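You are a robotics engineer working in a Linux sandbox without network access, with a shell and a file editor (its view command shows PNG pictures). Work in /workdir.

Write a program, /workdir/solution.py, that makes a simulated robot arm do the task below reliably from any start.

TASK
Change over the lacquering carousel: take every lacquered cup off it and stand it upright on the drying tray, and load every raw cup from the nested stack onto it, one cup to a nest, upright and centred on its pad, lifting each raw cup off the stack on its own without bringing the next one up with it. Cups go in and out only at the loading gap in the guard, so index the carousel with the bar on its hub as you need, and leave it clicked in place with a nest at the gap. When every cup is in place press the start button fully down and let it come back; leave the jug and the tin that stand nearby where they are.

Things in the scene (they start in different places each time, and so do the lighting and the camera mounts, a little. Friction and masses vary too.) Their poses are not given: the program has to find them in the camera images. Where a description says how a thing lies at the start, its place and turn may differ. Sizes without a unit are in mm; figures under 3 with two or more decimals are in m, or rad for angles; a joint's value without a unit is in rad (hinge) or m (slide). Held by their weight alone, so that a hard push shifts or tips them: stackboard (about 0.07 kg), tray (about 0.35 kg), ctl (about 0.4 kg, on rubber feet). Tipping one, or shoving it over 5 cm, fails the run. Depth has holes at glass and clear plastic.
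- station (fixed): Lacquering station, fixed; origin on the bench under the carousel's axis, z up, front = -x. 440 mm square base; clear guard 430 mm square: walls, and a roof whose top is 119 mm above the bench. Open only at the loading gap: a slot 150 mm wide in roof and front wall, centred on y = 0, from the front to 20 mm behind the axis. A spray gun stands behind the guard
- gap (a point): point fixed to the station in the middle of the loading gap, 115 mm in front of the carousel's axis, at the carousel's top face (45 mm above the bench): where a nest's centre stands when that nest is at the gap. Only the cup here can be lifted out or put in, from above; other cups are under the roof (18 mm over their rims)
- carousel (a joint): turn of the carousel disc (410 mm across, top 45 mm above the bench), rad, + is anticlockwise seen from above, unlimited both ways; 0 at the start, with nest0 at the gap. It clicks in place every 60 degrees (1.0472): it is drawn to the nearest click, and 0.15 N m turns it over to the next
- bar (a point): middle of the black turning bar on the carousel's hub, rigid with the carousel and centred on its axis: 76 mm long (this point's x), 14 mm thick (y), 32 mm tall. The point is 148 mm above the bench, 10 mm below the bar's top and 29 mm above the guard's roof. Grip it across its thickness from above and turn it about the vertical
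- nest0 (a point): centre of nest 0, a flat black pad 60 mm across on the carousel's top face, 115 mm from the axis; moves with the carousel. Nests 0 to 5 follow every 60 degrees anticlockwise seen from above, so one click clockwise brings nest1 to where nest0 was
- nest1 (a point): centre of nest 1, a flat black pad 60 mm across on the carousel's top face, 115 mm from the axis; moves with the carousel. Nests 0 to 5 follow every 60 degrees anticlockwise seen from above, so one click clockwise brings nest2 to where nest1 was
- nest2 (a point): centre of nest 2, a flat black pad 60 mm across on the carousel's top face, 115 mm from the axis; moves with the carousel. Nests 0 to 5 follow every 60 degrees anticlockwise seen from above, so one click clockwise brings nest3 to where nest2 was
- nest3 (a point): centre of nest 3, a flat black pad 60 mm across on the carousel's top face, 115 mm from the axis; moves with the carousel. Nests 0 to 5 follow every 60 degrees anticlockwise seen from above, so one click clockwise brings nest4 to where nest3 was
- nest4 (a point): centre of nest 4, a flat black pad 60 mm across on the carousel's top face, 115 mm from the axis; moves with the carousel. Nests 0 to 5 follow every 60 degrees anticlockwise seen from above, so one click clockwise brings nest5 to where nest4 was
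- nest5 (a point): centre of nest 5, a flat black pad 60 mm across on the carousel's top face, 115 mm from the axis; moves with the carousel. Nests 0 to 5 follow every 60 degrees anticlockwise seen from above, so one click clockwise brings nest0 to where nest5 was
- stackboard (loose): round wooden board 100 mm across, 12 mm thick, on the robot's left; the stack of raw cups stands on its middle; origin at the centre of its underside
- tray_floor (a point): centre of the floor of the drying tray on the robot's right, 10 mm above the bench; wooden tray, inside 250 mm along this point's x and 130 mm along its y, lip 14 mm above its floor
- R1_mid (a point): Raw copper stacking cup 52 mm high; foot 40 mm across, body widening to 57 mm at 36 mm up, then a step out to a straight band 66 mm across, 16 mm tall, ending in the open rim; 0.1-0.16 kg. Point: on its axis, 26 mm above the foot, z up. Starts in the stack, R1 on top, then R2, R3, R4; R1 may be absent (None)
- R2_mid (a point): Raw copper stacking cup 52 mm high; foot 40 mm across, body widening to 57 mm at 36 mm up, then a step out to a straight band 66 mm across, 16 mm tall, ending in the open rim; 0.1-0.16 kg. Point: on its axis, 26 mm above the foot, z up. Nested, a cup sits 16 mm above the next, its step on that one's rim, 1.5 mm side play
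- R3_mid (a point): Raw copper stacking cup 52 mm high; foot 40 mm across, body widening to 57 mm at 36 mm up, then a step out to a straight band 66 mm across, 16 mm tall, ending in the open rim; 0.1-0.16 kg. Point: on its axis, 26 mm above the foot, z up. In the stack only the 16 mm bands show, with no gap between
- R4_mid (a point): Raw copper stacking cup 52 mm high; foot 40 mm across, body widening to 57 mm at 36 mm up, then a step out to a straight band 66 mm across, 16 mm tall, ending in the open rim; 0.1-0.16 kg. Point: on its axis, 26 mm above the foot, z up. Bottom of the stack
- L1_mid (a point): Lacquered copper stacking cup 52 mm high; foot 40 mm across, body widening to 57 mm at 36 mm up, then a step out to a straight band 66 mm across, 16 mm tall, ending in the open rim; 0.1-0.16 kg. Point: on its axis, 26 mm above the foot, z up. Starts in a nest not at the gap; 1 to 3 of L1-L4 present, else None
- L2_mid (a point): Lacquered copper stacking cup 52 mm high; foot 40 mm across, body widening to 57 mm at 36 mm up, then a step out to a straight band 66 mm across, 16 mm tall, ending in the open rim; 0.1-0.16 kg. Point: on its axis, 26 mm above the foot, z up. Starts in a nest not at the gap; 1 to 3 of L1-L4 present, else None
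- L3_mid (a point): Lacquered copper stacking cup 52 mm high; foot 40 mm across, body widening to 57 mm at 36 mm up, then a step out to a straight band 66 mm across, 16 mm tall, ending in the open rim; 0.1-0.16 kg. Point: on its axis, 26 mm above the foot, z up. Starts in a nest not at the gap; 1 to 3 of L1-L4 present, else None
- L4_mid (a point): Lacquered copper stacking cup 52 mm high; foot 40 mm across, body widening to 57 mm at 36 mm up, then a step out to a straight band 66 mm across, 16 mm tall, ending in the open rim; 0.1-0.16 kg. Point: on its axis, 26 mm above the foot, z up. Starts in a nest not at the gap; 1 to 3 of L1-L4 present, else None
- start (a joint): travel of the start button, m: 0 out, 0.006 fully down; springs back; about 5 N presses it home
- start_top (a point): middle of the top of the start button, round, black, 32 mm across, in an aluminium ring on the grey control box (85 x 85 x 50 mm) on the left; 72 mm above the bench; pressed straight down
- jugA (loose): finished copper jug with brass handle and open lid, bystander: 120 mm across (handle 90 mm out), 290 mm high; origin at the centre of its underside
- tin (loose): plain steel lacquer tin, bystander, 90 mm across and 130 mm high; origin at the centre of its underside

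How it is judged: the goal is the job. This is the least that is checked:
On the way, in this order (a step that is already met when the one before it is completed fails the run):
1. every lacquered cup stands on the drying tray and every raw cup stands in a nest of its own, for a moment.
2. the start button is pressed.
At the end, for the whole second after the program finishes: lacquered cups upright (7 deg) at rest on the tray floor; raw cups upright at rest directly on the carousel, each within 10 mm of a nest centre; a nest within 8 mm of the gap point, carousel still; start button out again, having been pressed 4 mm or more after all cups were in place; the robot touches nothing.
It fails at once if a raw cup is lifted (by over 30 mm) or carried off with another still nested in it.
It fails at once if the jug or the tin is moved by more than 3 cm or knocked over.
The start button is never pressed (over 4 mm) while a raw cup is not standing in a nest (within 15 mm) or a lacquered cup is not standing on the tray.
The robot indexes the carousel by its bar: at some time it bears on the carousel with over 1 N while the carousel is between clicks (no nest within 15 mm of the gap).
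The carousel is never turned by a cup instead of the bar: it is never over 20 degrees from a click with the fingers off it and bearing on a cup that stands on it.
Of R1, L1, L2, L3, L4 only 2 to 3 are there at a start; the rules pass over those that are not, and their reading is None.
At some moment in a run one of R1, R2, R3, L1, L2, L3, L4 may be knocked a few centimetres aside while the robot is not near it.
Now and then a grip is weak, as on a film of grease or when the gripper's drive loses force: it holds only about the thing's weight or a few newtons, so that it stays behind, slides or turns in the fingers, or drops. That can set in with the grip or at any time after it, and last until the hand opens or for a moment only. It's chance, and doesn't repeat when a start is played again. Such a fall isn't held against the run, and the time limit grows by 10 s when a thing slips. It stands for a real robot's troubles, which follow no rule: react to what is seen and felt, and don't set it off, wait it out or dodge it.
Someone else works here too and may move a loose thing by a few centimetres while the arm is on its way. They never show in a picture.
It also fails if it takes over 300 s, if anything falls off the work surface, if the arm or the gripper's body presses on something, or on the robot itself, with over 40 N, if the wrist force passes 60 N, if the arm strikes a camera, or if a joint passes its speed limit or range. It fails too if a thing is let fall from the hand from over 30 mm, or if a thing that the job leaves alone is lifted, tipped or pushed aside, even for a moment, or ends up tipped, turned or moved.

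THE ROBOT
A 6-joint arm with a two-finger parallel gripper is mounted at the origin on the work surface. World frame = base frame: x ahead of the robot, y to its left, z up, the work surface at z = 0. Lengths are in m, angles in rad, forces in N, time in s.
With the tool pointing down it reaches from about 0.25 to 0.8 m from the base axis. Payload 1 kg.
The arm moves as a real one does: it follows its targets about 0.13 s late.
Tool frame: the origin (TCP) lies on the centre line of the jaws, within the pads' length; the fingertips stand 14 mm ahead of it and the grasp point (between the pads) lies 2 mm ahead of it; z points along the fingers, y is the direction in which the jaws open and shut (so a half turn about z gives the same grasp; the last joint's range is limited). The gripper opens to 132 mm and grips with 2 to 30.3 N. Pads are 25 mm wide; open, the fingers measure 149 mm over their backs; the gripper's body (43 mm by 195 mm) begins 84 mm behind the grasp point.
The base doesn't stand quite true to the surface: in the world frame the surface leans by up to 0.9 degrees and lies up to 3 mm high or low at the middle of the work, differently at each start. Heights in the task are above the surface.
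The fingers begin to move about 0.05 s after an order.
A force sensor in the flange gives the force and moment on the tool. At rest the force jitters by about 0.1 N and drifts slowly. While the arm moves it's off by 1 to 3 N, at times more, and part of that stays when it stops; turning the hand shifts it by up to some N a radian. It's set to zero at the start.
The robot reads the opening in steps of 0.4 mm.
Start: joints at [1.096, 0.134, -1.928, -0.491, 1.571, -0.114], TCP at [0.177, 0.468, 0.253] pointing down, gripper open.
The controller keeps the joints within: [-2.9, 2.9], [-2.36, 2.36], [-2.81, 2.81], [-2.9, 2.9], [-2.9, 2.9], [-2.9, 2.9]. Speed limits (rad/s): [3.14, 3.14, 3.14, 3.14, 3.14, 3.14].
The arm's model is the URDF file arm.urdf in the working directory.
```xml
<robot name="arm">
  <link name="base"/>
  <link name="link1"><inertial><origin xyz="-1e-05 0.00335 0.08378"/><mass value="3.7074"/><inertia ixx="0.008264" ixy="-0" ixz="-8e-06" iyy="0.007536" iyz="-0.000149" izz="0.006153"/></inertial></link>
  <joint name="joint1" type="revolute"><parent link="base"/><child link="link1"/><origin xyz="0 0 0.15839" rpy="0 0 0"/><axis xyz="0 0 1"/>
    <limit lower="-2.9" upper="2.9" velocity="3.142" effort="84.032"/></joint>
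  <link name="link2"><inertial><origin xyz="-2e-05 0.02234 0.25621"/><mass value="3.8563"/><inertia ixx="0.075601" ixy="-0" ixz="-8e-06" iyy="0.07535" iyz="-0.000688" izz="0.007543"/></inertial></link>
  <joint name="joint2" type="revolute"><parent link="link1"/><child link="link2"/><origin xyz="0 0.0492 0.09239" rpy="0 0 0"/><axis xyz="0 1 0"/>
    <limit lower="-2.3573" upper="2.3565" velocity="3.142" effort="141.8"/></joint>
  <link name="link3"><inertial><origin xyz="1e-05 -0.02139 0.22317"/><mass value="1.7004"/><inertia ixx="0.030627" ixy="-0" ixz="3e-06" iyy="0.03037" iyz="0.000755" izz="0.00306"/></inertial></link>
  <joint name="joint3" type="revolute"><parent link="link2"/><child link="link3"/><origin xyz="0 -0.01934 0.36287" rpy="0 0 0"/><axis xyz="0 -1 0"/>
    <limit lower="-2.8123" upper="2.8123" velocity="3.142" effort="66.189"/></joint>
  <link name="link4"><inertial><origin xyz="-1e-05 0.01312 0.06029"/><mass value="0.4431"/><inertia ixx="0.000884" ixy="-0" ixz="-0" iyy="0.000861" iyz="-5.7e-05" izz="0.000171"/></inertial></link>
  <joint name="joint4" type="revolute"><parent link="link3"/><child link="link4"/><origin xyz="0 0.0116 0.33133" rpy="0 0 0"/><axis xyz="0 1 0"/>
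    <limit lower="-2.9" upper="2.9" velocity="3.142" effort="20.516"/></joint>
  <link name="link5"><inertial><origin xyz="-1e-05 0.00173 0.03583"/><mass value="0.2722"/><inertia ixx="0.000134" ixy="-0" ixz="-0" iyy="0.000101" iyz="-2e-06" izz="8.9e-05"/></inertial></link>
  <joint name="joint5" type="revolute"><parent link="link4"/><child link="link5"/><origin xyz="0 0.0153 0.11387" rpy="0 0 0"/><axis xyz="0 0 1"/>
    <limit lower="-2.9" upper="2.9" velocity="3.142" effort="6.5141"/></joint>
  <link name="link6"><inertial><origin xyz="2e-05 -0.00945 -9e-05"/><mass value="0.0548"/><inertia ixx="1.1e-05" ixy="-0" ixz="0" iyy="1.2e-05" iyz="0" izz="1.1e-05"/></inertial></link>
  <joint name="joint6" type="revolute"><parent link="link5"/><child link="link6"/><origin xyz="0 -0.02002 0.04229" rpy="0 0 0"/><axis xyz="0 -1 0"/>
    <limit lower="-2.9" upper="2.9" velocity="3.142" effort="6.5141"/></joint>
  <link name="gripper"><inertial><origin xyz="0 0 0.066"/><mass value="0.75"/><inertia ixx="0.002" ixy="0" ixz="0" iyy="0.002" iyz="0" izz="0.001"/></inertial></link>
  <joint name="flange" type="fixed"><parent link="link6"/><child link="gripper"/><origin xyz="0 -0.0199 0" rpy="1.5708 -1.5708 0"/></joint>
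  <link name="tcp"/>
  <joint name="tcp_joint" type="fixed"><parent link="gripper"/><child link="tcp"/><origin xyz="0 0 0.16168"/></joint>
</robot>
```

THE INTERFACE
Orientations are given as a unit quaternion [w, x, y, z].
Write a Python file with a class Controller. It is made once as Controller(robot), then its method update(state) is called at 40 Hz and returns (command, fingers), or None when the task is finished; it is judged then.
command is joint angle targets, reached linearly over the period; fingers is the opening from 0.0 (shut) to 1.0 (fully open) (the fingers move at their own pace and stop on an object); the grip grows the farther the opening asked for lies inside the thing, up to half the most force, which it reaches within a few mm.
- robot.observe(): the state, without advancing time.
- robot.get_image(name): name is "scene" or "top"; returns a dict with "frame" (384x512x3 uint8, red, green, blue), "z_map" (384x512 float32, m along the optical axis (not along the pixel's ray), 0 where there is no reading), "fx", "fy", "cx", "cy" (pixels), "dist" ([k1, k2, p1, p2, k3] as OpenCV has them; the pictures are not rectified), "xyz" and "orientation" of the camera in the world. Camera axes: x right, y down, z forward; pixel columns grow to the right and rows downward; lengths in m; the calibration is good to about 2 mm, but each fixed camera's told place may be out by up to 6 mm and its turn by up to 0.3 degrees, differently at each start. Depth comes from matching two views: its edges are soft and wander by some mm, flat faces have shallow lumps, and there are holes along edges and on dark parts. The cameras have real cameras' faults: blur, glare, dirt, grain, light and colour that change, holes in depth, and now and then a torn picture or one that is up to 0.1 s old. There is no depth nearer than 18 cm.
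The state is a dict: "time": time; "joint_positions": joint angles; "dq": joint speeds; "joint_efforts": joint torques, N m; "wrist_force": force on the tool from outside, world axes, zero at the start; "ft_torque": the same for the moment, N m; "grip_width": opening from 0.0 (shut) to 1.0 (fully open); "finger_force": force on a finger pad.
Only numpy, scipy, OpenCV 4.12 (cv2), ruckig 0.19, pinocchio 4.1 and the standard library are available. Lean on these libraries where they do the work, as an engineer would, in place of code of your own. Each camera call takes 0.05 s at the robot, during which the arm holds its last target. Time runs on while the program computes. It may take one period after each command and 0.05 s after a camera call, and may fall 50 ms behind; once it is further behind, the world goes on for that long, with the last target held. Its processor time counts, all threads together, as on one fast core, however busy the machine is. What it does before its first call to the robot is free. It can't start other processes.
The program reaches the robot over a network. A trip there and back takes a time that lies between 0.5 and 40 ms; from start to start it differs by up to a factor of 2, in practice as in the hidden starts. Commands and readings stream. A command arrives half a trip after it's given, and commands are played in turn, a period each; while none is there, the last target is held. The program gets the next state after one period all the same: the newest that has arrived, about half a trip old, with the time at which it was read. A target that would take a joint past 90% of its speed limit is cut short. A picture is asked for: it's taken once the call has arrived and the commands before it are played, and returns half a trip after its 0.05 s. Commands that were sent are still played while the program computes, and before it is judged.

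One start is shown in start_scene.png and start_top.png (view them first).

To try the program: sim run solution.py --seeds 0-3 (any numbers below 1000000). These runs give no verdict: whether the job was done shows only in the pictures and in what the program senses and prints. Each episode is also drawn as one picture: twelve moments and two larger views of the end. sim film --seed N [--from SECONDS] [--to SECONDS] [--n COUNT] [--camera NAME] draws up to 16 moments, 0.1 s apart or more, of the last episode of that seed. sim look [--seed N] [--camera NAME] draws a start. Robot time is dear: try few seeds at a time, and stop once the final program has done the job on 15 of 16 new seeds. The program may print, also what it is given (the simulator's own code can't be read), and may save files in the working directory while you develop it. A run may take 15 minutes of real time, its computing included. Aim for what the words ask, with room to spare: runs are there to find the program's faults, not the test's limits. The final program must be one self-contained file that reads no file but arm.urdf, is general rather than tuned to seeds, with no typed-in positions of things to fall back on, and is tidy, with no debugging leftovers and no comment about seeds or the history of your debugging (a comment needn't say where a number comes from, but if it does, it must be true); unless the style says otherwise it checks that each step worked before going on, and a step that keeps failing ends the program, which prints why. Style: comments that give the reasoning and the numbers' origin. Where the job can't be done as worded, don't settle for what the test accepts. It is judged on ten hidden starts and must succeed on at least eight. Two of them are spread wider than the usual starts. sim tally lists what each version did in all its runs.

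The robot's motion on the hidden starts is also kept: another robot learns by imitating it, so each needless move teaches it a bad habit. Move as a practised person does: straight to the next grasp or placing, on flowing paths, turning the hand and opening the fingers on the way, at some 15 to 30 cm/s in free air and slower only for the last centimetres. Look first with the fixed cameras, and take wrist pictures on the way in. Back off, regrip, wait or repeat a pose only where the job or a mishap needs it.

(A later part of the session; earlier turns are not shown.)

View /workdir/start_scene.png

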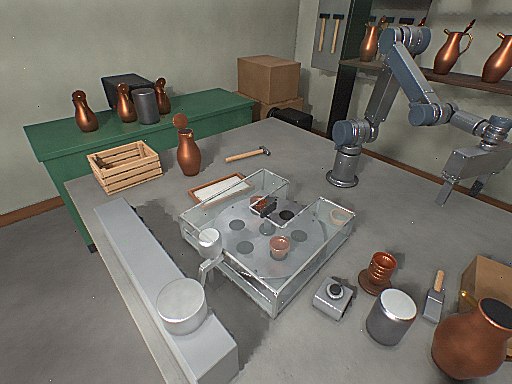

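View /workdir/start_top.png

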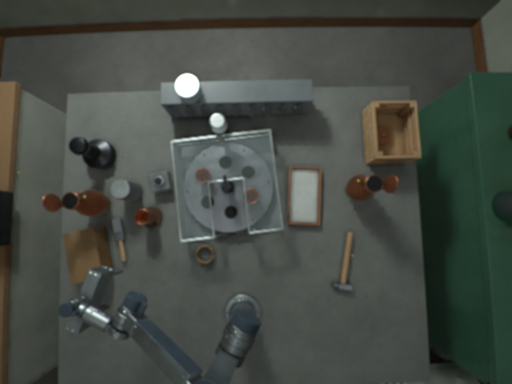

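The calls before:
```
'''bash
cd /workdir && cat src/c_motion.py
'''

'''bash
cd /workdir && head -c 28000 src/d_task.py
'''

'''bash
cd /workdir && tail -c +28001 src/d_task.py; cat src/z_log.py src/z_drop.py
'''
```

```text


# ------------------------------------------------------------------------------ moving

class Slipped(Exception):
    """The cup has left the fingers."""


def stroke(lengths, limits):
    """The share of a move made in each period, from rest to rest. There is a length and a
    (speed, acceleration, jerk) limit for each of the coordinates that move together."""
    scaled = np.min([np.array(limit) / max(abs(length), 1e-4) for length, limit in zip(lengths, limits)], 0)
    ask, path = ruckig.InputParameter(1), ruckig.Trajectory(1)
    ask.target_position = [1.0]
    ask.max_velocity, ask.max_acceleration, ask.max_jerk = ([value] for value in scaled)
    ruckig.Ruckig(1).calculate(ask, path)
    times = np.linspace(0, path.duration, int(path.duration / PERIOD) + 2)
    return np.diff([path.at_time(t)[0][0] for t in times])


def orientation(yaw, pitch=0.0):
    """The hand pointing down, jaws square to the heading yaw, leaning towards it by pitch."""
    return pin.rpy.rpyToMatrix(np.pi, pitch, yaw)


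def hand_distances(points, xy, yaws, opening):
    """Distances in plan, for each pose and point, to the fingers, to the space they span, and to
    the gripper's body."""
    dx, dy = (points[:, i] - xy[:, i, None] for i in (0, 1))
    c, s = np.cos(yaws)[:, None], np.sin(yaws)[:, None]
    along, across = np.abs(c * dx + s * dy), np.abs(c * dy - s * dx)

    def outside(a, b):
        return np.hypot(np.maximum(a, 0), np.maximum(b, 0))
    back = across - opening / 2 - FINGER_THICK
    return (outside(along - PAD_HALF, np.maximum(back, opening / 2 - across)),
            outside(along - PAD_HALF, back), outside(along - BODY_HALF[0], across - BODY_HALF[1]))


class Hand:
    """Moves the fingertips. A pose is (x, y, z, yaw, pitch). Strokes are added up while they
    overlap in time, which rounds the corners between them. The methods that take time are
    generators that yield once a period."""

    ACROSS, UPRIGHT, TWIST = (0.27, 0.7, 3.5), (0.20, 0.8, 5.0), (1.7, 5.0, 25.0)
    SINK, CREEP = (0.13, 0.6, 5.0), (0.045, 0.3, 3.0)
    # In motion the arm strays some 4 mm from its path, and things are placed to about 2 mm.
    MARGIN, BODY_MARGIN, HEADROOM = 0.011, 0.025, 0.010

    def __init__(self, arm, state):
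        self.arm, self.state = arm, state
        self.q = np.array(state['joint_positions'])
        rotation = arm.links(self.q)['tcp'].rotation
        self.pose = np.r_[arm.tip(self.q), np.arctan2(rotation[1, 0], rotation[0, 0]), 0]
        # The hand starts square to the base, not to the bench; the difference is faded out.
        self.unsquare = self.q - self.joints(self.pose)
        self.q = self.q - self.unsquare
        self.steps = np.zeros((0, 5))
        self.opening = MAX_OPENING
        self.idle_pads = 0  # periods in a row with no force on the pads
        self.hang = None  # how far the foot of the cup in the hand is below the fingertips

    def joints(self, pose):
        return self.arm.solve(pose[:3], orientation(*pose[3:]), self.q)

    def command(self):
        if len(self.steps):
            self.pose, self.steps = self.pose + self.steps[0], self.steps[1:]
            q = self.joints(self.pose)
            if q is None:
                raise Failure('the next place is out of reach')
            self.q = q
            self.unsquare = self.unsquare * 0.95
        return self.q + self.unsquare, self.opening / MAX_OPENING

    @property
    def goal(self):
        return self.pose + self.steps.sum(0)

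    @property
    def tip(self):
        return self.arm.tip(np.array(self.state['joint_positions']))

    @property
    def width(self):
        return self.state['grip_width'] * MAX_OPENING

    @property
    def force(self):
        return self.arm.base.rotation @ self.state['wrist_force']

    def wrist_angle(self, xy, yaw):
        """Roughly the last joint's angle, without the wrap at a full turn."""
        base = self.arm.base.translation[:2]
        now, then = self.pose[:2] - base, xy - base
        swing = wrap(np.arctan2(then[1], then[0]) - np.arctan2(now[1], now[0]))
        return self.q[5] + swing - (yaw - self.pose[3])

    def add(self, change, shares, delay=0):
        missing = max(0, delay + len(shares) - len(self.steps))
        self.steps = np.vstack([self.steps, np.zeros((missing, 5))])
        self.steps[delay:delay + len(shares)] += np.outer(shares, change)

    def shift(self, change, limit, overlap=None, twist=TWIST):
        """Add a straight stroke, beginning now or `overlap` periods before the others end."""
        change = np.r_[change, np.zeros(5 - len(change))]
        shares = stroke([np.linalg.norm(change[:3]), np.abs(change[3:]).max()], [limit, twist])
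        self.add(change, shares, 0 if overlap is None else max(0, len(self.steps) - overlap))

    def brake(self, periods):
        self.steps = self.steps[:periods] * np.linspace(1, 0, periods)[:len(self.steps), None]

    def abandon(self):
        """Stop after losing a cup: smoothly sideways, but at once downwards, where the cup may be."""
        self.brake(16)
        self.steps[3:, 2] = np.maximum(self.steps[3:, 2], 0)

    def travel(self, goal, obstacles):
        """Plan up, across and down to the goal, as low and as overlapped as the obstacles allow."""
        start = self.goal
        change = goal - start
        length = np.linalg.norm(change[:2])
        sweep = length + abs(change[3]) * 0.05  # how far the fingers move sideways
        s = np.linspace(0, 1, int(sweep / 0.008) + 3)
        xy, yaws = start[:2] + np.outer(s, change[:2]), start[3] + s * change[3]
        beside = np.clip((obstacles[:, :2] - start[:2]) @ change[:2] / max(length ** 2, 1e-9), 0, 1)
        near = np.linalg.norm(obstacles[:, :2] - start[:2] - np.outer(beside, change[:2]), axis=1)
        points = obstacles[near < np.where(obstacles[:, 2] > 0.125, 0.13, 0.09)]
        _, span, body = hand_distances(points, xy, yaws, max(self.opening, self.width))
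        tops = points[:, 2] + self.HEADROOM
        needs = [np.where(span < self.MARGIN, tops, 0),
                 np.where(body < self.BODY_MARGIN, tops - BODY_ABOVE_TIP, 0)]
        if self.hang is not None:
            apart = np.linalg.norm(points[:, :2] - xy[:, None], axis=-1)
            needs.append(np.where(apart < CUP_R + self.MARGIN, tops + self.hang, 0))
        need = np.max(needs, (0, 2), initial=self.HEADROOM + (self.hang or 0))
        need = np.maximum(need, np.maximum(np.r_[need[1:], 0], np.r_[0, need[:-1]]))
        # Going 12 mm higher than needed leaves room to round the corners.
        top = max(start[2], goal[2], need.max() + (0.012 if need.max() > start[2] else 0))

        across = stroke([length, change[3]], [self.ACROSS, self.TWIST])
        up, down = (stroke([top - z], [self.UPRIGHT]) for z in (start[2], goal[2]))
        done = np.cumsum(across)
        # The first and last 1.5 mm count as vertical: that way was checked when the grasp was chosen.
        floor = np.where(np.minimum(done, 1 - done) * sweep > 0.0015, np.interp(done, s, need), 0) - 1e-6
        ticks = np.arange(len(across))
        rising = start[2] + (top - start[2]) * np.r_[np.cumsum(up), np.ones(len(across) + 1)]
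        wait = next(k for k in range(len(up) + 1) if (rising[k + ticks] >= floor).all())
        drop = (top - goal[2]) * np.r_[0, np.cumsum(down)]
        # The descent ends after the crossing, so that the hand arrives from above.
        sink = next(k for k in range(max(0, len(across) + 4 - len(down)), len(across) + 5)
                    if (rising[wait + ticks] - drop[np.clip(ticks - k + 1, 0, len(down))] >= floor).all())
        delay = max(0, len(self.steps) - 4)
        self.add(np.array([0, 0, top - start[2], 0, 0]), up, delay)
        self.add(change * [1, 1, 0, 1, 1], across, delay + wait)
        self.add(np.array([0, 0, goal[2] - top, 0, 0]), down, delay + wait + sink)

    def lower(self, goal):
        """Add the last stretch down to the goal (x, y, z), creeping for the last centimetre."""
        change = goal - self.goal[:3]
        creep = min(0.010, -change[2])
        if -change[2] > 0.020:
            self.shift([0, 0, change[2] + creep], self.SINK)
            self.shift([0, 0, -creep], self.CREEP, overlap=7)
        else:
            self.shift([0, 0, change[2]], self.CREEP, overlap=7)
        self.shift(change[:2], self.CREEP)

    def choose_yaw(self, place, opening, obstacles, wanted, slack, period=np.pi):
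        """The heading for the hand at a place (x, y, z): clear of the obstacles all the way down,
        within slack of the one wanted, give or take a period, and with little turning.
        Returns it with the clearance of the fingers and body there."""
        yaws = self.goal[3] + np.radians(np.arange(-180, 181, 5))
        yaws = yaws[np.abs(self.wrist_angle(place[:2], yaws)) < 2.6]
        points = obstacles[np.linalg.norm(obstacles[:, :2] - place[:2], axis=1) < 0.14]
        fingers, _, body = hand_distances(points, np.tile(place[:2], (len(yaws), 1)), yaws, opening)
        fingers = np.where(points[:, 2] > place[2] - 0.004, fingers, 1).min(1, initial=1)
        body = np.where(points[:, 2] > place[2] + BODY_ABOVE_TIP - 0.008, body, 1).min(1, initial=1)
        cost = (0.3 * np.abs(yaws - self.goal[3]) + np.maximum(np.abs(wrap(yaws - wanted, period)) - slack, 0)
                + 300 * np.maximum(0.015 - fingers, 0) + 150 * np.maximum(0.035 - body, 0))
        best = cost.argmin()
        return yaws[best], min(fingers[best], body[best])

    def give_way(self, unloaded):
        """Move with the force from something rigid in the fingers. The joints' friction makes
        even 1 mm of misalignment cost up to 30 N. Below 6 N it may be the sensor's own error."""
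        push = self.force - unloaded
        size = np.linalg.norm(push)
        if size > 6 and np.linalg.norm(self.pose[:3] - self.tip) < 0.004:
            self.add(np.r_[push * (1 - 6 / size) * PERIOD / 2500, 0, 0], [1.0])

    def rehearse(self, poses, q):
        """The joint angles after going through the poses from q, or None if the arm cannot, or
        would come near the wrist's singular stretch, where joint 5 is 0 or half a turn."""
        for a, b in zip(poses, poses[1:]):
            for share in np.linspace(0, 1, 7)[1:]:
                pose = a + share * (b - a)
                q = self.arm.solve(pose[:3], orientation(*pose[3:]), q)
                if q is None or not 0.6 < q[4] < np.pi - 0.6:
                    return None
        return q

    def clearance(self, q, opening, obstacles):
        """How far the hand, the wrist and the forearm are above the bench and the obstacles."""
        points = []
        for corners in self.arm.hulls(q, opening)[4:]:
            edges = corners[[4, 2, 1]] - corners[0]
            shares = [np.linspace(0, 1, int(np.linalg.norm(edge) / 0.012) + 2) for edge in edges]
            points.append(corners[0] + np.stack(np.meshgrid(*shares), -1).reshape(-1, 3) @ edges)
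        points = np.vstack(points)
        _, nearest = cKDTree(obstacles[:, :2]).query(points[:, :2], 6, distance_upper_bound=0.010)
        return (points[:, 2] - np.r_[obstacles[:, 2], 0][nearest].max(1)).min()

    def tick(self):
        yield
        self.idle_pads = self.idle_pads + 1 if self.state['finger_force'] < 0.1 else 0
        if self.hang is not None and (self.idle_pads >= 3 or self.width < self.opening + 0.004):
            raise Slipped

    def run(self, left=0):
        """Play the strokes until only `left` periods of them remain."""
        while len(self.steps) > left:
            yield from self.tick()

    def until(self, condition, timeout):
        end = self.state['time'] + timeout
        while not condition() and self.state['time'] < end:
            yield from self.tick()
        return condition()

    def come_down(self, goal, tolerance):
        """Lower the hand to the goal. Stops and returns False if it meets something first."""
        self.lower(goal)
        free = self.force[2]

        def blocked():  # upwards, the sensor was found to err by under 2 N
            return self.force[2] - free > 5
        yield from self.until(lambda: blocked() or self.tip[2] < goal[2] + tolerance, 3.0)
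        if not blocked():
            return True
        self.brake(1)
        self.shift([0, 0, max(0, self.tip[2] - self.goal[2] - 0.001)], self.CREEP)
        return False

    def arrive(self, tolerance):
        yield from self.run()
        yield from self.until(lambda: np.linalg.norm(self.tip - self.pose[:3]) < tolerance, 0.6)
```

```text


# ----------------------------------------------------------------------------- the job

class Controller:
    OPEN_FOR_CUP, OPEN_NARROW, OPEN_FOR_BAR = 0.090, 0.082, 0.040
    SQUEEZE = 0.011  # asked for inside the thing; the grip is at its full after a few mm
    FIRM = 11.0  # a full grip reads 15 N
    INDEXING = (1.3, 2.5, 10.0)  # shakes the cups by 0.35 m/s2 at most, far from sliding them
    # How far the fingertips go below the rim. In the stack they stop 6 mm short of the next cup's
    # band; on a single cup the pads are centred on the band.
    STACK_BITE, FULL_BITE = 0.010, 0.020
    PRESSING = (0.02, 0.3, 5.0)  # the arm's lag then adds about 10 N at the button's stop
    LEANING = (0.9, 2.5, 12.0)  # slower than a twist, since joints 4 to 6 may turn twice as fast
    CLEAR_Z = 0.215  # of the fingertips, at which a cup held any way round clears the bar
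    TRIES = 5

    def __init__(self, robot):
        self.robot, self.arm = robot, Arm()
        self.cameras, self.hand, self.scene = {}, None, None
        self.mishaps, self.obstructed = {}, False
        self.job = self.change_over()

    def update(self, state):
        try:
            if self.hand is None:
                self.set_up()
            else:
                self.hand.state = state
            next(self.job)
            return self.hand.command()
        except StopIteration:
            self.say('finished')
        except Failure as failure:
            print(f'stopped: {failure}')
        return None

    def say(self, text):
        print(f'{self.hand.state["time"]:6.1f} s  {text}')

    def mishap(self, text):
        """Note that a step did not work, and give up when the same thing keeps happening."""
        self.mishaps[text] = self.mishaps.get(text, 0) + 1
        self.say(text)
        if self.mishaps[text] >= self.TRIES:
            raise Failure(f'{text}, {self.TRIES} times')

    # Looking

    def set_up(self):
        """Calibrate the cameras, take the station as the frame to work in, and find everything."""
        names = 'top', 'scene'
        rounds = [[self.robot.get_image(name) for name in names] for _ in range(3)]
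        state = self.robot.observe()
        q = np.array(state['joint_positions'])
        cameras, pictures = [Camera(image) for image in rounds[0]], [merged(i) for i in zip(*rounds)]
        self.cameras = dict(zip(names, cameras))

        def work_in(frame):
            self.arm.base = frame.actInv(self.arm.base)
            for camera in cameras:
                camera.pose = frame.actInv(camera.pose)

        def settle(tie):
            work_in(calibrate(cameras, [depth for _, depth in pictures], self.arm, q, tie))
            hulls = self.arm.hulls(q, MAX_OPENING)
            views = [View(n, c, *picture, hulls) for n, c, picture in zip(names, cameras, pictures)]
            station = find_station(views[0])
            work_in(pin.SE3(pin.exp3(np.array([0, 0, station.yaw])), at_height(station.xy, 0)))
            return views
        views = settle(None)
        # The station is far from the arm, so making both cameras agree on it steadies their aim.
        offset = find_pads(views[1])
        if offset is not None:
            views = settle([camera.pose.actInv(at_height(xy, DISC_Z))
                            for camera, xy in zip(cameras, ((0, 0), offset))])
        self.scene = Scene(views, self.arm.base.translation[:2])
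        self.hand = Hand(self.arm, state)
        self.say(f'{self.scene.stacked} raw cups, {len(self.scene.cups)} lacquered')

    def look(self, *names):
        """Pictures from the named cameras, or both. Each holds the arm for about 60 ms, so they
        are taken while the fingers move or where the hand slows down anyway."""
        views = []
        for name in names or self.cameras:
            picture = merged([self.robot.get_image(name)])
            state = self.robot.observe()
            hulls = self.arm.hulls(np.array(state['joint_positions']), state['grip_width'] * MAX_OPENING)
            if self.hand.hang is not None:
                hulls.append(cup_rings(self.arm.tip(np.array(state['joint_positions'])) - [0, 0, self.hand.hang]))
            views.append(View(name, self.cameras[name], *picture, hulls))
        return views

    def facing(self, xy):
        """The heading at which the scene camera looks in between the fingers."""
        x, y = self.cameras['scene'].pose.translation[:2] - xy
        return np.arctan2(y, x)

    # Steps

    def change_over(self):
        scene, pressed = self.scene, False
        while True:
            missing = next((cup for cup in scene.cups if cup.misses >= 2), None)
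            at_gap = next((cup for cup in scene.cups if cup.on_disc and cup.nest == 0), None)
            stray = next((cup for cup in scene.cups if not cup.on_disc and not cup.done
                          and (cup.lacquered or scene.gap_is_free)
                          and not (cup.wedged and scene.stacked)), None)
            if missing is not None:
                self.mishap('a cup is not where it was')
                yield from self.after_miss(missing)
            elif at_gap is not None and not at_gap.done:
                yield from self.move_cup(at_gap)
            elif stray is not None:
                yield from self.move_cup(stray)
            elif scene.gap_is_free and scene.stacked:
                yield from self.move_cup(STACK)
            elif scene.next_turn() is not None:
                yield from self.index(scene.next_turn())
            elif pressed:
                return
            else:
                pressed = yield from self.press_start()
                continue
            pressed = False

    def come_over(self, where, z, plan_yaw, check, opening):
        """Go to the height z over a thing whose place is where(), and look once more on the way in,
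        since it may have been moved. Returns, while the hand is still coming down, whether the
        thing is there."""
        hand = self.hand
        while True:
            aim = where()
            if opening > hand.opening:
                hand.opening = opening
            hand.travel(np.r_[aim, z, plan_yaw(aim), 0], self.scene.obstacles())
            if opening < hand.opening:  # the fingers narrow only once they are clear of the last cup
                yield from hand.run(left=len(hand.steps) // 2)
                hand.opening = opening
            yield from hand.run(left=9)
            if not check():
                yield from hand.arrive(0.002)
                if not check():
                    return False
            if np.linalg.norm(where() - aim) < 0.007:
                return True
            self.mishap('the thing under the hand has moved')
            yield from hand.run()

    def move_cup(self, source):
        """Take a cup, or the top one of the stack, to where it belongs."""
        hand = self.hand
        if source is not STACK and source.heading is not None:
            yield from self.stand_up(source)
            return
        cup = yield from self.grasp(source)
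        if cup is None:
            return
        try:
            if cup.on_disc and (not cup.lacquered or np.linalg.norm(cup.xy - GAP) > 0.012):
                # A knocked cup may reach under the roof, so it is first moved low, to the gap.
                hand.shift([0, 0, 0.008], hand.CREEP)
                hand.shift(GAP - hand.goal[:2], hand.SINK, overlap=4)
                yield from hand.run(left=4)
            yield from (self.put_on_tray if cup.lacquered else self.put_in_nest)(cup)
        except Slipped:
            yield from self.after_slip(cup, source is STACK)

    def grasp(self, source):
        """Close the fingers on a cup's band. Returns the cup, or None if that did not work."""
        hand, scene = self.hand, self.scene
        stacked = source is STACK
        rim = scene.stack_rim if stacked else source.floor + CUP_H
        bite = self.STACK_BITE if stacked and scene.stacked > 1 else self.FULL_BITE

        def where():
            return scene.stack if stacked else source.xy

        def plan_yaw(xy):
            yaw, room = hand.choose_yaw(np.r_[xy, rim - bite], self.OPEN_FOR_CUP,
                                        scene.obstacles(but=source), self.facing(xy), 0.5)
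            if room < 0.003:
                raise Failure('there is no room for the fingers beside a cup')
            return yaw

        def check():
            views = self.look('scene')
            if stacked:
                # A wrong count would put the fingers on the second cup as well.
                return scene.see_stack(views) and not abs(count_stack(views, scene.stack) - scene.stacked) > 0.5
            # If something hides the cup from this camera, the last sight of it has to do.
            return scene.see_cup(views, source) or not source.misses or not source.on_disc
        if not (yield from self.come_over(where, rim + 0.012, plan_yaw, check, self.OPEN_FOR_CUP)):
            self.mishap('the cup to be taken is not to be seen')
            yield from self.after_miss(source)
            return None
        aim = where()
        placed = yield from hand.come_down(np.r_[aim, rim - bite], 0.005 if stacked else 0.003)
        if placed and stacked:  # a stack tips over easily, so it is checked while the arm settles
            side = self.look('scene')
            scene.see_stack(side)
            placed = np.linalg.norm(scene.stack - aim) < 0.008
            yield from hand.arrive(0.003)
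        if not placed:
            self.mishap('the fingers are not astride the cup')
            hand.shift([0, 0, rim + 0.035 - hand.goal[2]], hand.SINK)
            yield from hand.run(left=4)
        # With the hand at the stack the carousel is clear of the arm, so it is checked meanwhile.
        survey = (lambda: scene.see_carousel(self.look('top') + side)) if stacked else None
        if not placed or not (yield from self.grip_cup(survey)):
            yield from self.after_miss(source)
            return None
        if stacked and not scene.gap_is_free:
            self.mishap('a knocked cup is in the way at the gap')
            yield from self.let_go(self.OPEN_FOR_CUP)
            return None
        hand.hang = CUP_H - bite
        if stacked:
            scene.stacked -= 1
            return Cup(False, scene.stack, rim - CUP_H)
        scene.cups.remove(source)
        source.felt = True
        return source

    def grip(self, width, meanwhile=None):
        """Close on something of this width. A grip that feels weak is taken again."""
        hand = self.hand
        while True:
            hand.opening = width - self.SQUEEZE
            yield
            if meanwhile:
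                meanwhile()
                meanwhile = None
            if (yield from hand.until(lambda: hand.state['finger_force'] > self.FIRM, 0.6)):
                return True
            if hand.width < hand.opening + 0.002:
                return False
            self.mishap('the grip is weak')
            yield from self.let_go(width + 0.024)

    def grip_cup(self, meanwhile=None):
        # Gripped in full, the 66 mm band was measured to read 62.5 to 66 mm.
        if (yield from self.grip(2 * CUP_R, meanwhile)) and 0.060 < self.hand.width < 0.070:
            return True
        self.mishap('the fingers did not close on a cup')
        yield from self.let_go(self.OPEN_FOR_CUP)
        return False

    def let_go(self, opening):
        hand = self.hand
        clear = min(opening - 0.002, hand.width + 0.012)
        hand.hang, hand.opening = None, opening
        if not (yield from hand.until(lambda: hand.width > clear, 2.0)):
            raise Failure('the fingers do not open')

    def touch_down(self, place):
        """Lower the cup until it stands, and let go. It lands early if it has slid in the
        fingers or met something else; returns whether it landed where it should."""
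        yield from self.hand.come_down(place, 0.001)
        in_time = self.hand.tip[2] < place[2] + 0.006
        yield from self.let_go(self.OPEN_FOR_CUP)
        return in_time

    def put_in_nest(self, cup):
        hand, scene = self.hand, self.scene
        place = np.r_[GAP + scene.hub, DISC_Z + hand.hang]
        seated = Cup(False, GAP, DISC_Z)
        if not cup.on_disc:
            # If the bar is next, the hand does most of the turning for it on this longer way.
            clicks = scene.next_turn([seated])
            wanted = hand.goal[3] if clicks is None else self.plan_turn(clicks)[0]
            yaw, _ = hand.choose_yaw(place, self.OPEN_FOR_CUP, scene.obstacles(), wanted, 0.5, 6 * np.pi)
            hand.travel(np.r_[place + [0, 0, 0.012], yaw, 0], scene.obstacles())
            yield from hand.run(left=9)
        yield from self.touch_down(place)
        scene.cups.append(seated)
        self.say('raw cup set in a nest')

    def put_on_tray(self, cup):
        hand, scene = self.hand, self.scene

        def plan_yaw(xy):
            return hand.choose_yaw(np.r_[xy, TRAY_Z + hand.hang], self.OPEN_FOR_CUP,
                                   scene.obstacles(), scene.tray.yaw, 0.3)[0]

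        def check():
            return scene.see_tray(self.look('top')) or scene.see_tray(self.look())
        over_rims = TRAY_Z + CUP_H + 0.012 + hand.hang
        if not (yield from self.come_over(scene.tray_spot, over_rims, plan_yaw, check, hand.opening)):
            raise Failure('the tray is not to be seen')
        spot = scene.tray_spot()
        in_time = yield from self.touch_down(np.r_[spot, TRAY_Z + hand.hang])
        scene.cups.append(Cup(True, spot, TRAY_Z, jolted=not in_time))
        self.say('lacquered cup set on the tray')

    def plan_turn(self, clicks):
        """The heading at which to grip the bar, and the angle, within the last joint's range."""
        hand, scene = self.hand, self.scene
        now = hand.goal[3]
        nearest = now + wrap(scene.turned - now, np.pi)
        ways = [(yaw, angle) for yaw in nearest + np.pi * np.arange(-2, 3)
                for angle in ([clicks * CLICK] if abs(clicks) < 3 else [np.pi, -np.pi])
                if np.abs(hand.wrist_angle(scene.hub, np.array([yaw, yaw + angle]))).max() < 2.75]
        return min(ways, key=lambda way: abs(way[0] - now) + 0.1 * abs(hand.wrist_angle(scene.hub, sum(way))))

    def index(self, clicks):
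        """Turn the carousel by its bar."""
        hand, scene = self.hand, self.scene
        yaw, angle = self.plan_turn(clicks)
        # The pads cover the bar's upper 21 mm, which keeps the tips 18 mm off the roof.
        hand.travel(np.r_[scene.hub, BAR_TOP - 0.021, yaw, 0], scene.obstacles())
        yield from hand.run(left=len(hand.steps) // 2)
        hand.opening = self.OPEN_FOR_BAR
        yield from hand.arrive(0.002)
        unloaded = hand.force
        if not (yield from self.grip(BAR_THICK)) or hand.width > BAR_THICK + 0.003:
            self.mishap('the fingers did not close on the bar')
            yield from self.let_go(self.OPEN_FOR_BAR)
            return
        hand.add(np.array([0, 0, 0, angle, 0]), stroke([angle], [self.INDEXING]))
        # While the jaws stay shut on its flats, the bar turns exactly with the hand.
        for _ in range(len(hand.steps) + 6):
            hand.give_way(unloaded)
            yield
            if hand.width > BAR_THICK + 0.004:
                yield from self.after_lost_bar(yaw)
                return
        scene.turn(angle)
        scene.hub = hand.tip[:2]
        yield from self.let_go(self.OPEN_FOR_BAR)
        self.say(f'carousel turned by {round(angle / CLICK)} clicks')

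    def all_in_place(self):
        """Look at every cup. A second look confirms bad news, as the first may have been torn."""
        scene = self.scene
        for _ in range(2):
            views = self.look()
            scene.see_carousel(views)
            scene.see_tray(views)
            scene.check_upright(views)
            if all(cup.done and not cup.misses for cup in scene.cups):
                return True
        return False

    def press_start(self):
        """Press the button with the shut fingers. Returns whether that has completed the job."""
        hand, scene = self.hand, self.scene

        def plan_yaw(xy):
            return hand.choose_yaw(np.r_[xy, BUTTON_Z + 0.005], 0, scene.obstacles(), 0, np.pi)[0]

        def check():
            return scene.see_button(self.look('scene'))
        over = yield from self.come_over(lambda: scene.button, BUTTON_Z + 0.025, plan_yaw, check, 0.0)
        if not (over and (yield from hand.come_down(np.r_[scene.button, BUTTON_Z + 0.003], 0.003))):
            self.mishap('the button is not under the fingers')
            yield from self.stand_aside(scene.button)
            scene.see_button(self.look(), 0.10)
            return False
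        # A cup can be knocked at any time, so the last look is left until the tips are at the button.
        if not self.all_in_place():
            self.mishap('a cup is not in place')
            return False
        free = hand.force[2]
        hand.shift([0, 0, -0.003 - BUTTON_TRAVEL - 0.006], self.PRESSING)
        # About 5 N takes it home, so 8 N means that it is against its stop, if the tips are that low.
        pressed = yield from hand.until(lambda: hand.force[2] - free > 8, 2.0)
        pressed = pressed and abs(hand.tip[2] - BUTTON_Z + BUTTON_TRAVEL) < 0.0035
        hand.brake(1)
        hand.shift([0, 0, 0.040], hand.UPRIGHT)
        yield from hand.arrive(0.010)
        if pressed:
            self.say('start button pressed')
        else:
            self.mishap('the button did not go fully down')
        return self.all_in_place() and pressed

    # Mishaps

    def stand_aside(self, xy):
        """Swing the arm round towards the robot's side of the bench, out of the cameras' way."""
        hand = self.hand
        base = self.arm.base.translation[:2]
        ahead = (xy - base) / np.linalg.norm(xy - base)
        place = base + 0.36 * rot2(0.85 if xy[1] < 0.15 else -0.85) @ ahead
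        yaw = hand.goal[3] + hand.wrist_angle(place, hand.goal[3]) - hand.q[5]
        hand.travel(np.r_[place, 0.20, yaw, 0], self.scene.obstacles())
        yield from hand.arrive(0.005)

    def after_miss(self, source):
        """A cup was not where it was reached for, so it is looked for with the arm out of the way."""
        if source is STACK:
            yield from self.stand_aside(self.scene.stack)
            self.scene.refind_stack(self.look())
        else:
            self.scene.cups.remove(source)
            yield from self.recover(source, source.xy)

    def after_slip(self, cup, from_stack):
        """Stop, and see whether the cup stayed behind or fell."""
        hand, scene = self.hand, self.scene
        self.mishap('a cup slipped out of the fingers')
        lost_at = hand.tip[:2]
        hand.hang, hand.opening = None, self.OPEN_FOR_CUP
        hand.abandon()
        yield from hand.arrive(0.003)
        rim = cup.floor + CUP_H
        if hand.goal[2] < rim + 0.035 and np.linalg.norm(lost_at - cup.xy) < 0.03:
            hand.shift([0, 0, rim + 0.035 - hand.goal[2]], hand.UPRIGHT)
            yield from hand.arrive(0.003)
        views = self.look('scene')
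        if from_stack:
            if abs(count_stack(views, scene.stack) - scene.stacked - 1) < 0.4:
                scene.stacked += 1
                return
        elif spot_cup(views, cup.xy, cup.floor, 0.009, scene.screens()).score > 1.8:
            scene.cups.append(cup)
            return
        yield from self.recover(cup, lost_at, from_stack)

    def recover(self, cup, near, from_stack=False):
        """Find a lost cup with both cameras, once it has stopped rolling."""
        hand, scene = self.hand, self.scene
        yield from self.stand_aside(near)
        last = None
        for _ in range(10):
            views = self.look()
            if from_stack and abs(count_stack(views, scene.stack) - scene.stacked - 1) < 0.4:
                scene.stacked += 1
                return
            scene.see_stack(views)
            scene.see_tray(views)
            scene.see_known_cups(views)
            found = scene.find_stray(views, near, cup.lacquered)
            if found and last and found.floor == last.floor and np.linalg.norm(found.xy - last.xy) < 0.004:
                scene.cups.append(found)
                self.say(f'found it {"standing" if found.heading is None else "on its side"}')
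                return
            last = found
            yield
        if cup.felt or last is not None:
            raise Failure('a cup is lost')
        self.say('there was no cup there after all')

    def plan_stand_up(self, cup):
        """Two poses, each with the one above it: for gripping a cup on its side across its band,
        and for standing it on a bare spot. The hand has to lean over by 70 degrees between them,
        so it starts by leaning towards the cup's mouth as far as there is room, up to half that.
        None if there is no room at all."""
        hand, scene = self.hand, self.scene
        obstacles, swing = scene.obstacles(but=cup), np.pi / 2 - LYING_TILT

        def poses(xy, band_z, yaw, pitch, bite):
            low = np.r_[at_height(xy, band_z) + bite * orientation(yaw, pitch)[:, 2], yaw, pitch]
            return [np.r_[low[:2], self.CLEAR_Z, low[3:]], low]

        def feasible(path, q, least):
            q = hand.rehearse(path, q)
            return q if q is not None and hand.clearance(q, self.OPEN_NARROW, obstacles) > least else None
        nearest = hand.goal[3] + wrap(cup.heading - hand.goal[3], np.pi)
        spots = scene.bare_spots(cup.xy)[:40:3]
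        # Beside the guard, only a shallow bite keeps the gripper's body above the roof.
        for least, bite, lean, yaw in itertools.product((0.008, 0.002), (0.012, 0.005),
                                                        np.radians([35, 22, 10, 0]),
                                                        nearest + np.pi * np.array([0, 1, -1])):
            sign = np.sign(np.cos(yaw - cup.heading))
            take = poses(cup.xy, cup.floor + LYING_BAND_Z, yaw, sign * lean, bite)
            q = feasible([hand.goal, *take], hand.q, least)
            if q is None:
                continue
            for spot, turn in itertools.product(spots, np.radians([0, 45, -45, 90, -90, 135, -135, 180, -180])):
                put = poses(spot, BAND_MID, yaw + turn, sign * (lean - swing), bite)
                if feasible([take[0], *put], q, 0.015) is not None:
                    return take, put, spot
        return None

    def stand_up(self, cup):
        hand, scene = self.hand, self.scene
        if cup.wedged:  # it has been left lying for a while, so it is looked at afresh
            yield from self.after_miss(cup)
            return
        # Where the fingers have just met something unseen, the same grasp is not tried again.
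        plan = None if self.obstructed else self.plan_stand_up(cup)
        self.obstructed = False
        if plan is None:
            self.mishap('a cup lies where the fingers cannot get astride it')
            if scene.stacked and np.linalg.norm(cup.xy - scene.stack) < 0.13:
                cup.wedged = True  # there will be more room once the stack is gone
            else:
                yield from self.pull_clear(cup)
            return
        take, put, spot = plan
        hand.opening = self.OPEN_NARROW

        def go(pose, overlap):
            hand.shift(pose - hand.goal, hand.ACROSS, overlap, self.LEANING)

        def rise():
            hand.shift([0, 0, self.CLEAR_Z - hand.goal[2]], hand.UPRIGHT, 0)
        rise()
        go(take[0], 8)
        yield from hand.run(left=6)
        scene.cups.remove(cup)
        standing = False
        try:
            if not (yield from hand.come_down(take[1][:3], 0.002)):
                self.mishap('the fingers are not astride the cup')
                self.obstructed = True
            elif (yield from self.grip_cup()):
                hand.hang = BAND_MID
                rise()
                go(put[0], 10)
                yield from hand.run(left=6)
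                standing = yield from self.touch_down(put[1][:3])
        except Slipped:
            self.mishap('a cup slipped out of the fingers')
            hand.abandon()
            yield from self.let_go(self.OPEN_FOR_CUP)
        rise()
        go(hand.goal * [1, 1, 1, 1, 0], 14)
        yield from hand.run(left=4)
        if standing:
            self.say('cup stood up')
            scene.cups.append(Cup(cup.lacquered, spot, 0.0))
        else:
            yield from self.recover(cup, hand.goal[:2])

    def pull_clear(self, cup):
        """Grip a wedged cup whichever way there is room, and lay it on a bare spot."""
        hand, scene = self.hand, self.scene
        place = np.r_[cup.xy - 0.012 * rot2(cup.heading)[:, 0], cup.floor + 0.022]
        yaw, room = hand.choose_yaw(place, self.OPEN_NARROW, scene.obstacles(but=cup), cup.heading, 0)
        spots = scene.bare_spots(cup.xy)
        if room < 0.001 or not len(spots):
            raise Failure('a cup lies where the hand cannot take it')
        hand.opening = self.OPEN_NARROW
        hand.travel(np.r_[place + [0, 0, 0.055], yaw, 0], scene.obstacles())
        yield from hand.run(left=6)
        scene.cups.remove(cup)
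        try:
            if (yield from hand.come_down(place, 0.002)) and (yield from self.grip(2 * FOOT_R)):
                hand.hang = 0.040  # the most it can hang, if it swings in the fingers
                hand.travel(np.r_[spots[0], 0.055, yaw, 0], scene.obstacles())
                yield from hand.run(left=6)
                yield from self.touch_down(np.r_[spots[0], 0.022])
        except Slipped:
            hand.abandon()
        yield from self.let_go(self.OPEN_NARROW)
        hand.shift([0, 0, 0.06], hand.SINK, 0)
        yield from self.recover(cup, hand.goal[:2])

    def after_lost_bar(self, first_yaw):
        """The bar has prised the jaws open. Let the carousel fall into a click, and tell from the
        cups on it which of the two clicks about the hand's heading that is."""
        hand, scene = self.hand, self.scene
        self.mishap('the bar slipped in the fingers')
        hand.brake(8)
        yield from hand.run()
        clicks = (hand.goal[3] - first_yaw) / CLICK
        yield from self.let_go(self.OPEN_FOR_CUP)
        yield from self.stand_aside(scene.hub)
        views = self.look()

        def likeness(angle):
            return sum(min(spot_cup(views, rot2(angle) @ cup.xy, DISC_Z, 0.015).score, 2.0)
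                       for cup in scene.cups if cup.on_disc)
        scene.turn(max((k * CLICK for k in (np.floor(clicks), np.ceil(clicks))), key=likeness))
```

```text


import pickle, time, traceback
_Base = Controller
class _Spy:
    def __init__(s, r): s.r = r; s.images = []
    def observe(s): return s.r.observe()
    def get_image(s, n):
        im = s.r.get_image(n); s.images.append((n, im, s.r.observe())); return im
class Controller(_Base):
    def __init__(s, robot):
        super().__init__(_Spy(robot)); s.log = []; s.texts = []; s.looks = []
    def say(s, t):
        super().say(t); s.texts.append((s.hand.state['time'], t))
    def look(s, *n):
        v = super().look(*n)
        import copy
        sc = copy.copy(s.scene); sc.first_views = None; sc.cups = copy.deepcopy(sc.cups)
        s.looks.append((len(s.robot.images), len(v), s.hand.hang, dict(vars(sc), cups=[vars(c) for c in sc.cups], tray=vars(sc.tray))))
        return v
    def update(s, st):
        t = time.process_time()
        try: c = super().update(st)
        except Exception: traceback.print_exc(); print(traceback.format_exc()); c = None
        if s.hand is not None:
            if 'HOOK' in globals() and c is not None: c = HOOK(s, st, c)
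            s.log.append(dict(st, tip=s.hand.tip, pose=s.hand.pose.copy(), opening=s.hand.opening, F=s.hand.force, cpu=time.process_time() - t, hang=s.hand.hang))
        if c is None:
            tag = '%08x' % (int(abs(s.robot.images[0][1]['xyz'][0]) * 1e9) % 2 ** 32); print('tag', tag)
            if s.scene: print('cups', [(c.lacquered, (c.xy * 1e3).round(1).tolist(), c.floor, c.misses, c.on_disc and ((c.xy-nest_place(c.nest))*1e3).round(1).tolist()) for c in s.scene.cups])
            ims = [(n, dict(im, z_map=(np.clip(im['z_map'], 0, 6) * 1e4).astype(np.uint16)), st) for n, im, st in s.robot.images]
            pickle.dump(dict(log=s.log, images=ims[:55], texts=s.texts, looks=s.looks), open('data/r_%s.pkl' % tag, 'wb')); pickle.dump(ims[55:115], open('data/x_%s.pkl' % tag, 'wb'))
        return c

Controller.TRIES = 20
def HOOK(s, st, c):
    h = s.hand
    if not hasattr(s, 'rng'):
        s.rng = np.random.default_rng(int(abs(s.robot.images[0][1]['xyz'][0]) * 1e9) + SALT); s.t0 = None; s.n = 0; s.skip = False; s.until = -1
    if h.hang is None: s.t0 = None
    elif s.t0 is None:
        s.t0 = st['time']; s.when = s.rng.uniform(*WHEN) if not s.skip and s.n < NDROP and abs(h.pose[4]) < .01 else 99
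        if abs(h.pose[4]) < .01: s.skip = False
    elif st['time'] - s.t0 > s.when:
        s.when = 99; s.n += 1; s.skip = True; s.until = st['time'] + .2; s.say('DROP at %s' % (h.tip * 1e3).round())
    if st['time'] < s.until: return c[0], 0.069 / .132
    return c
```

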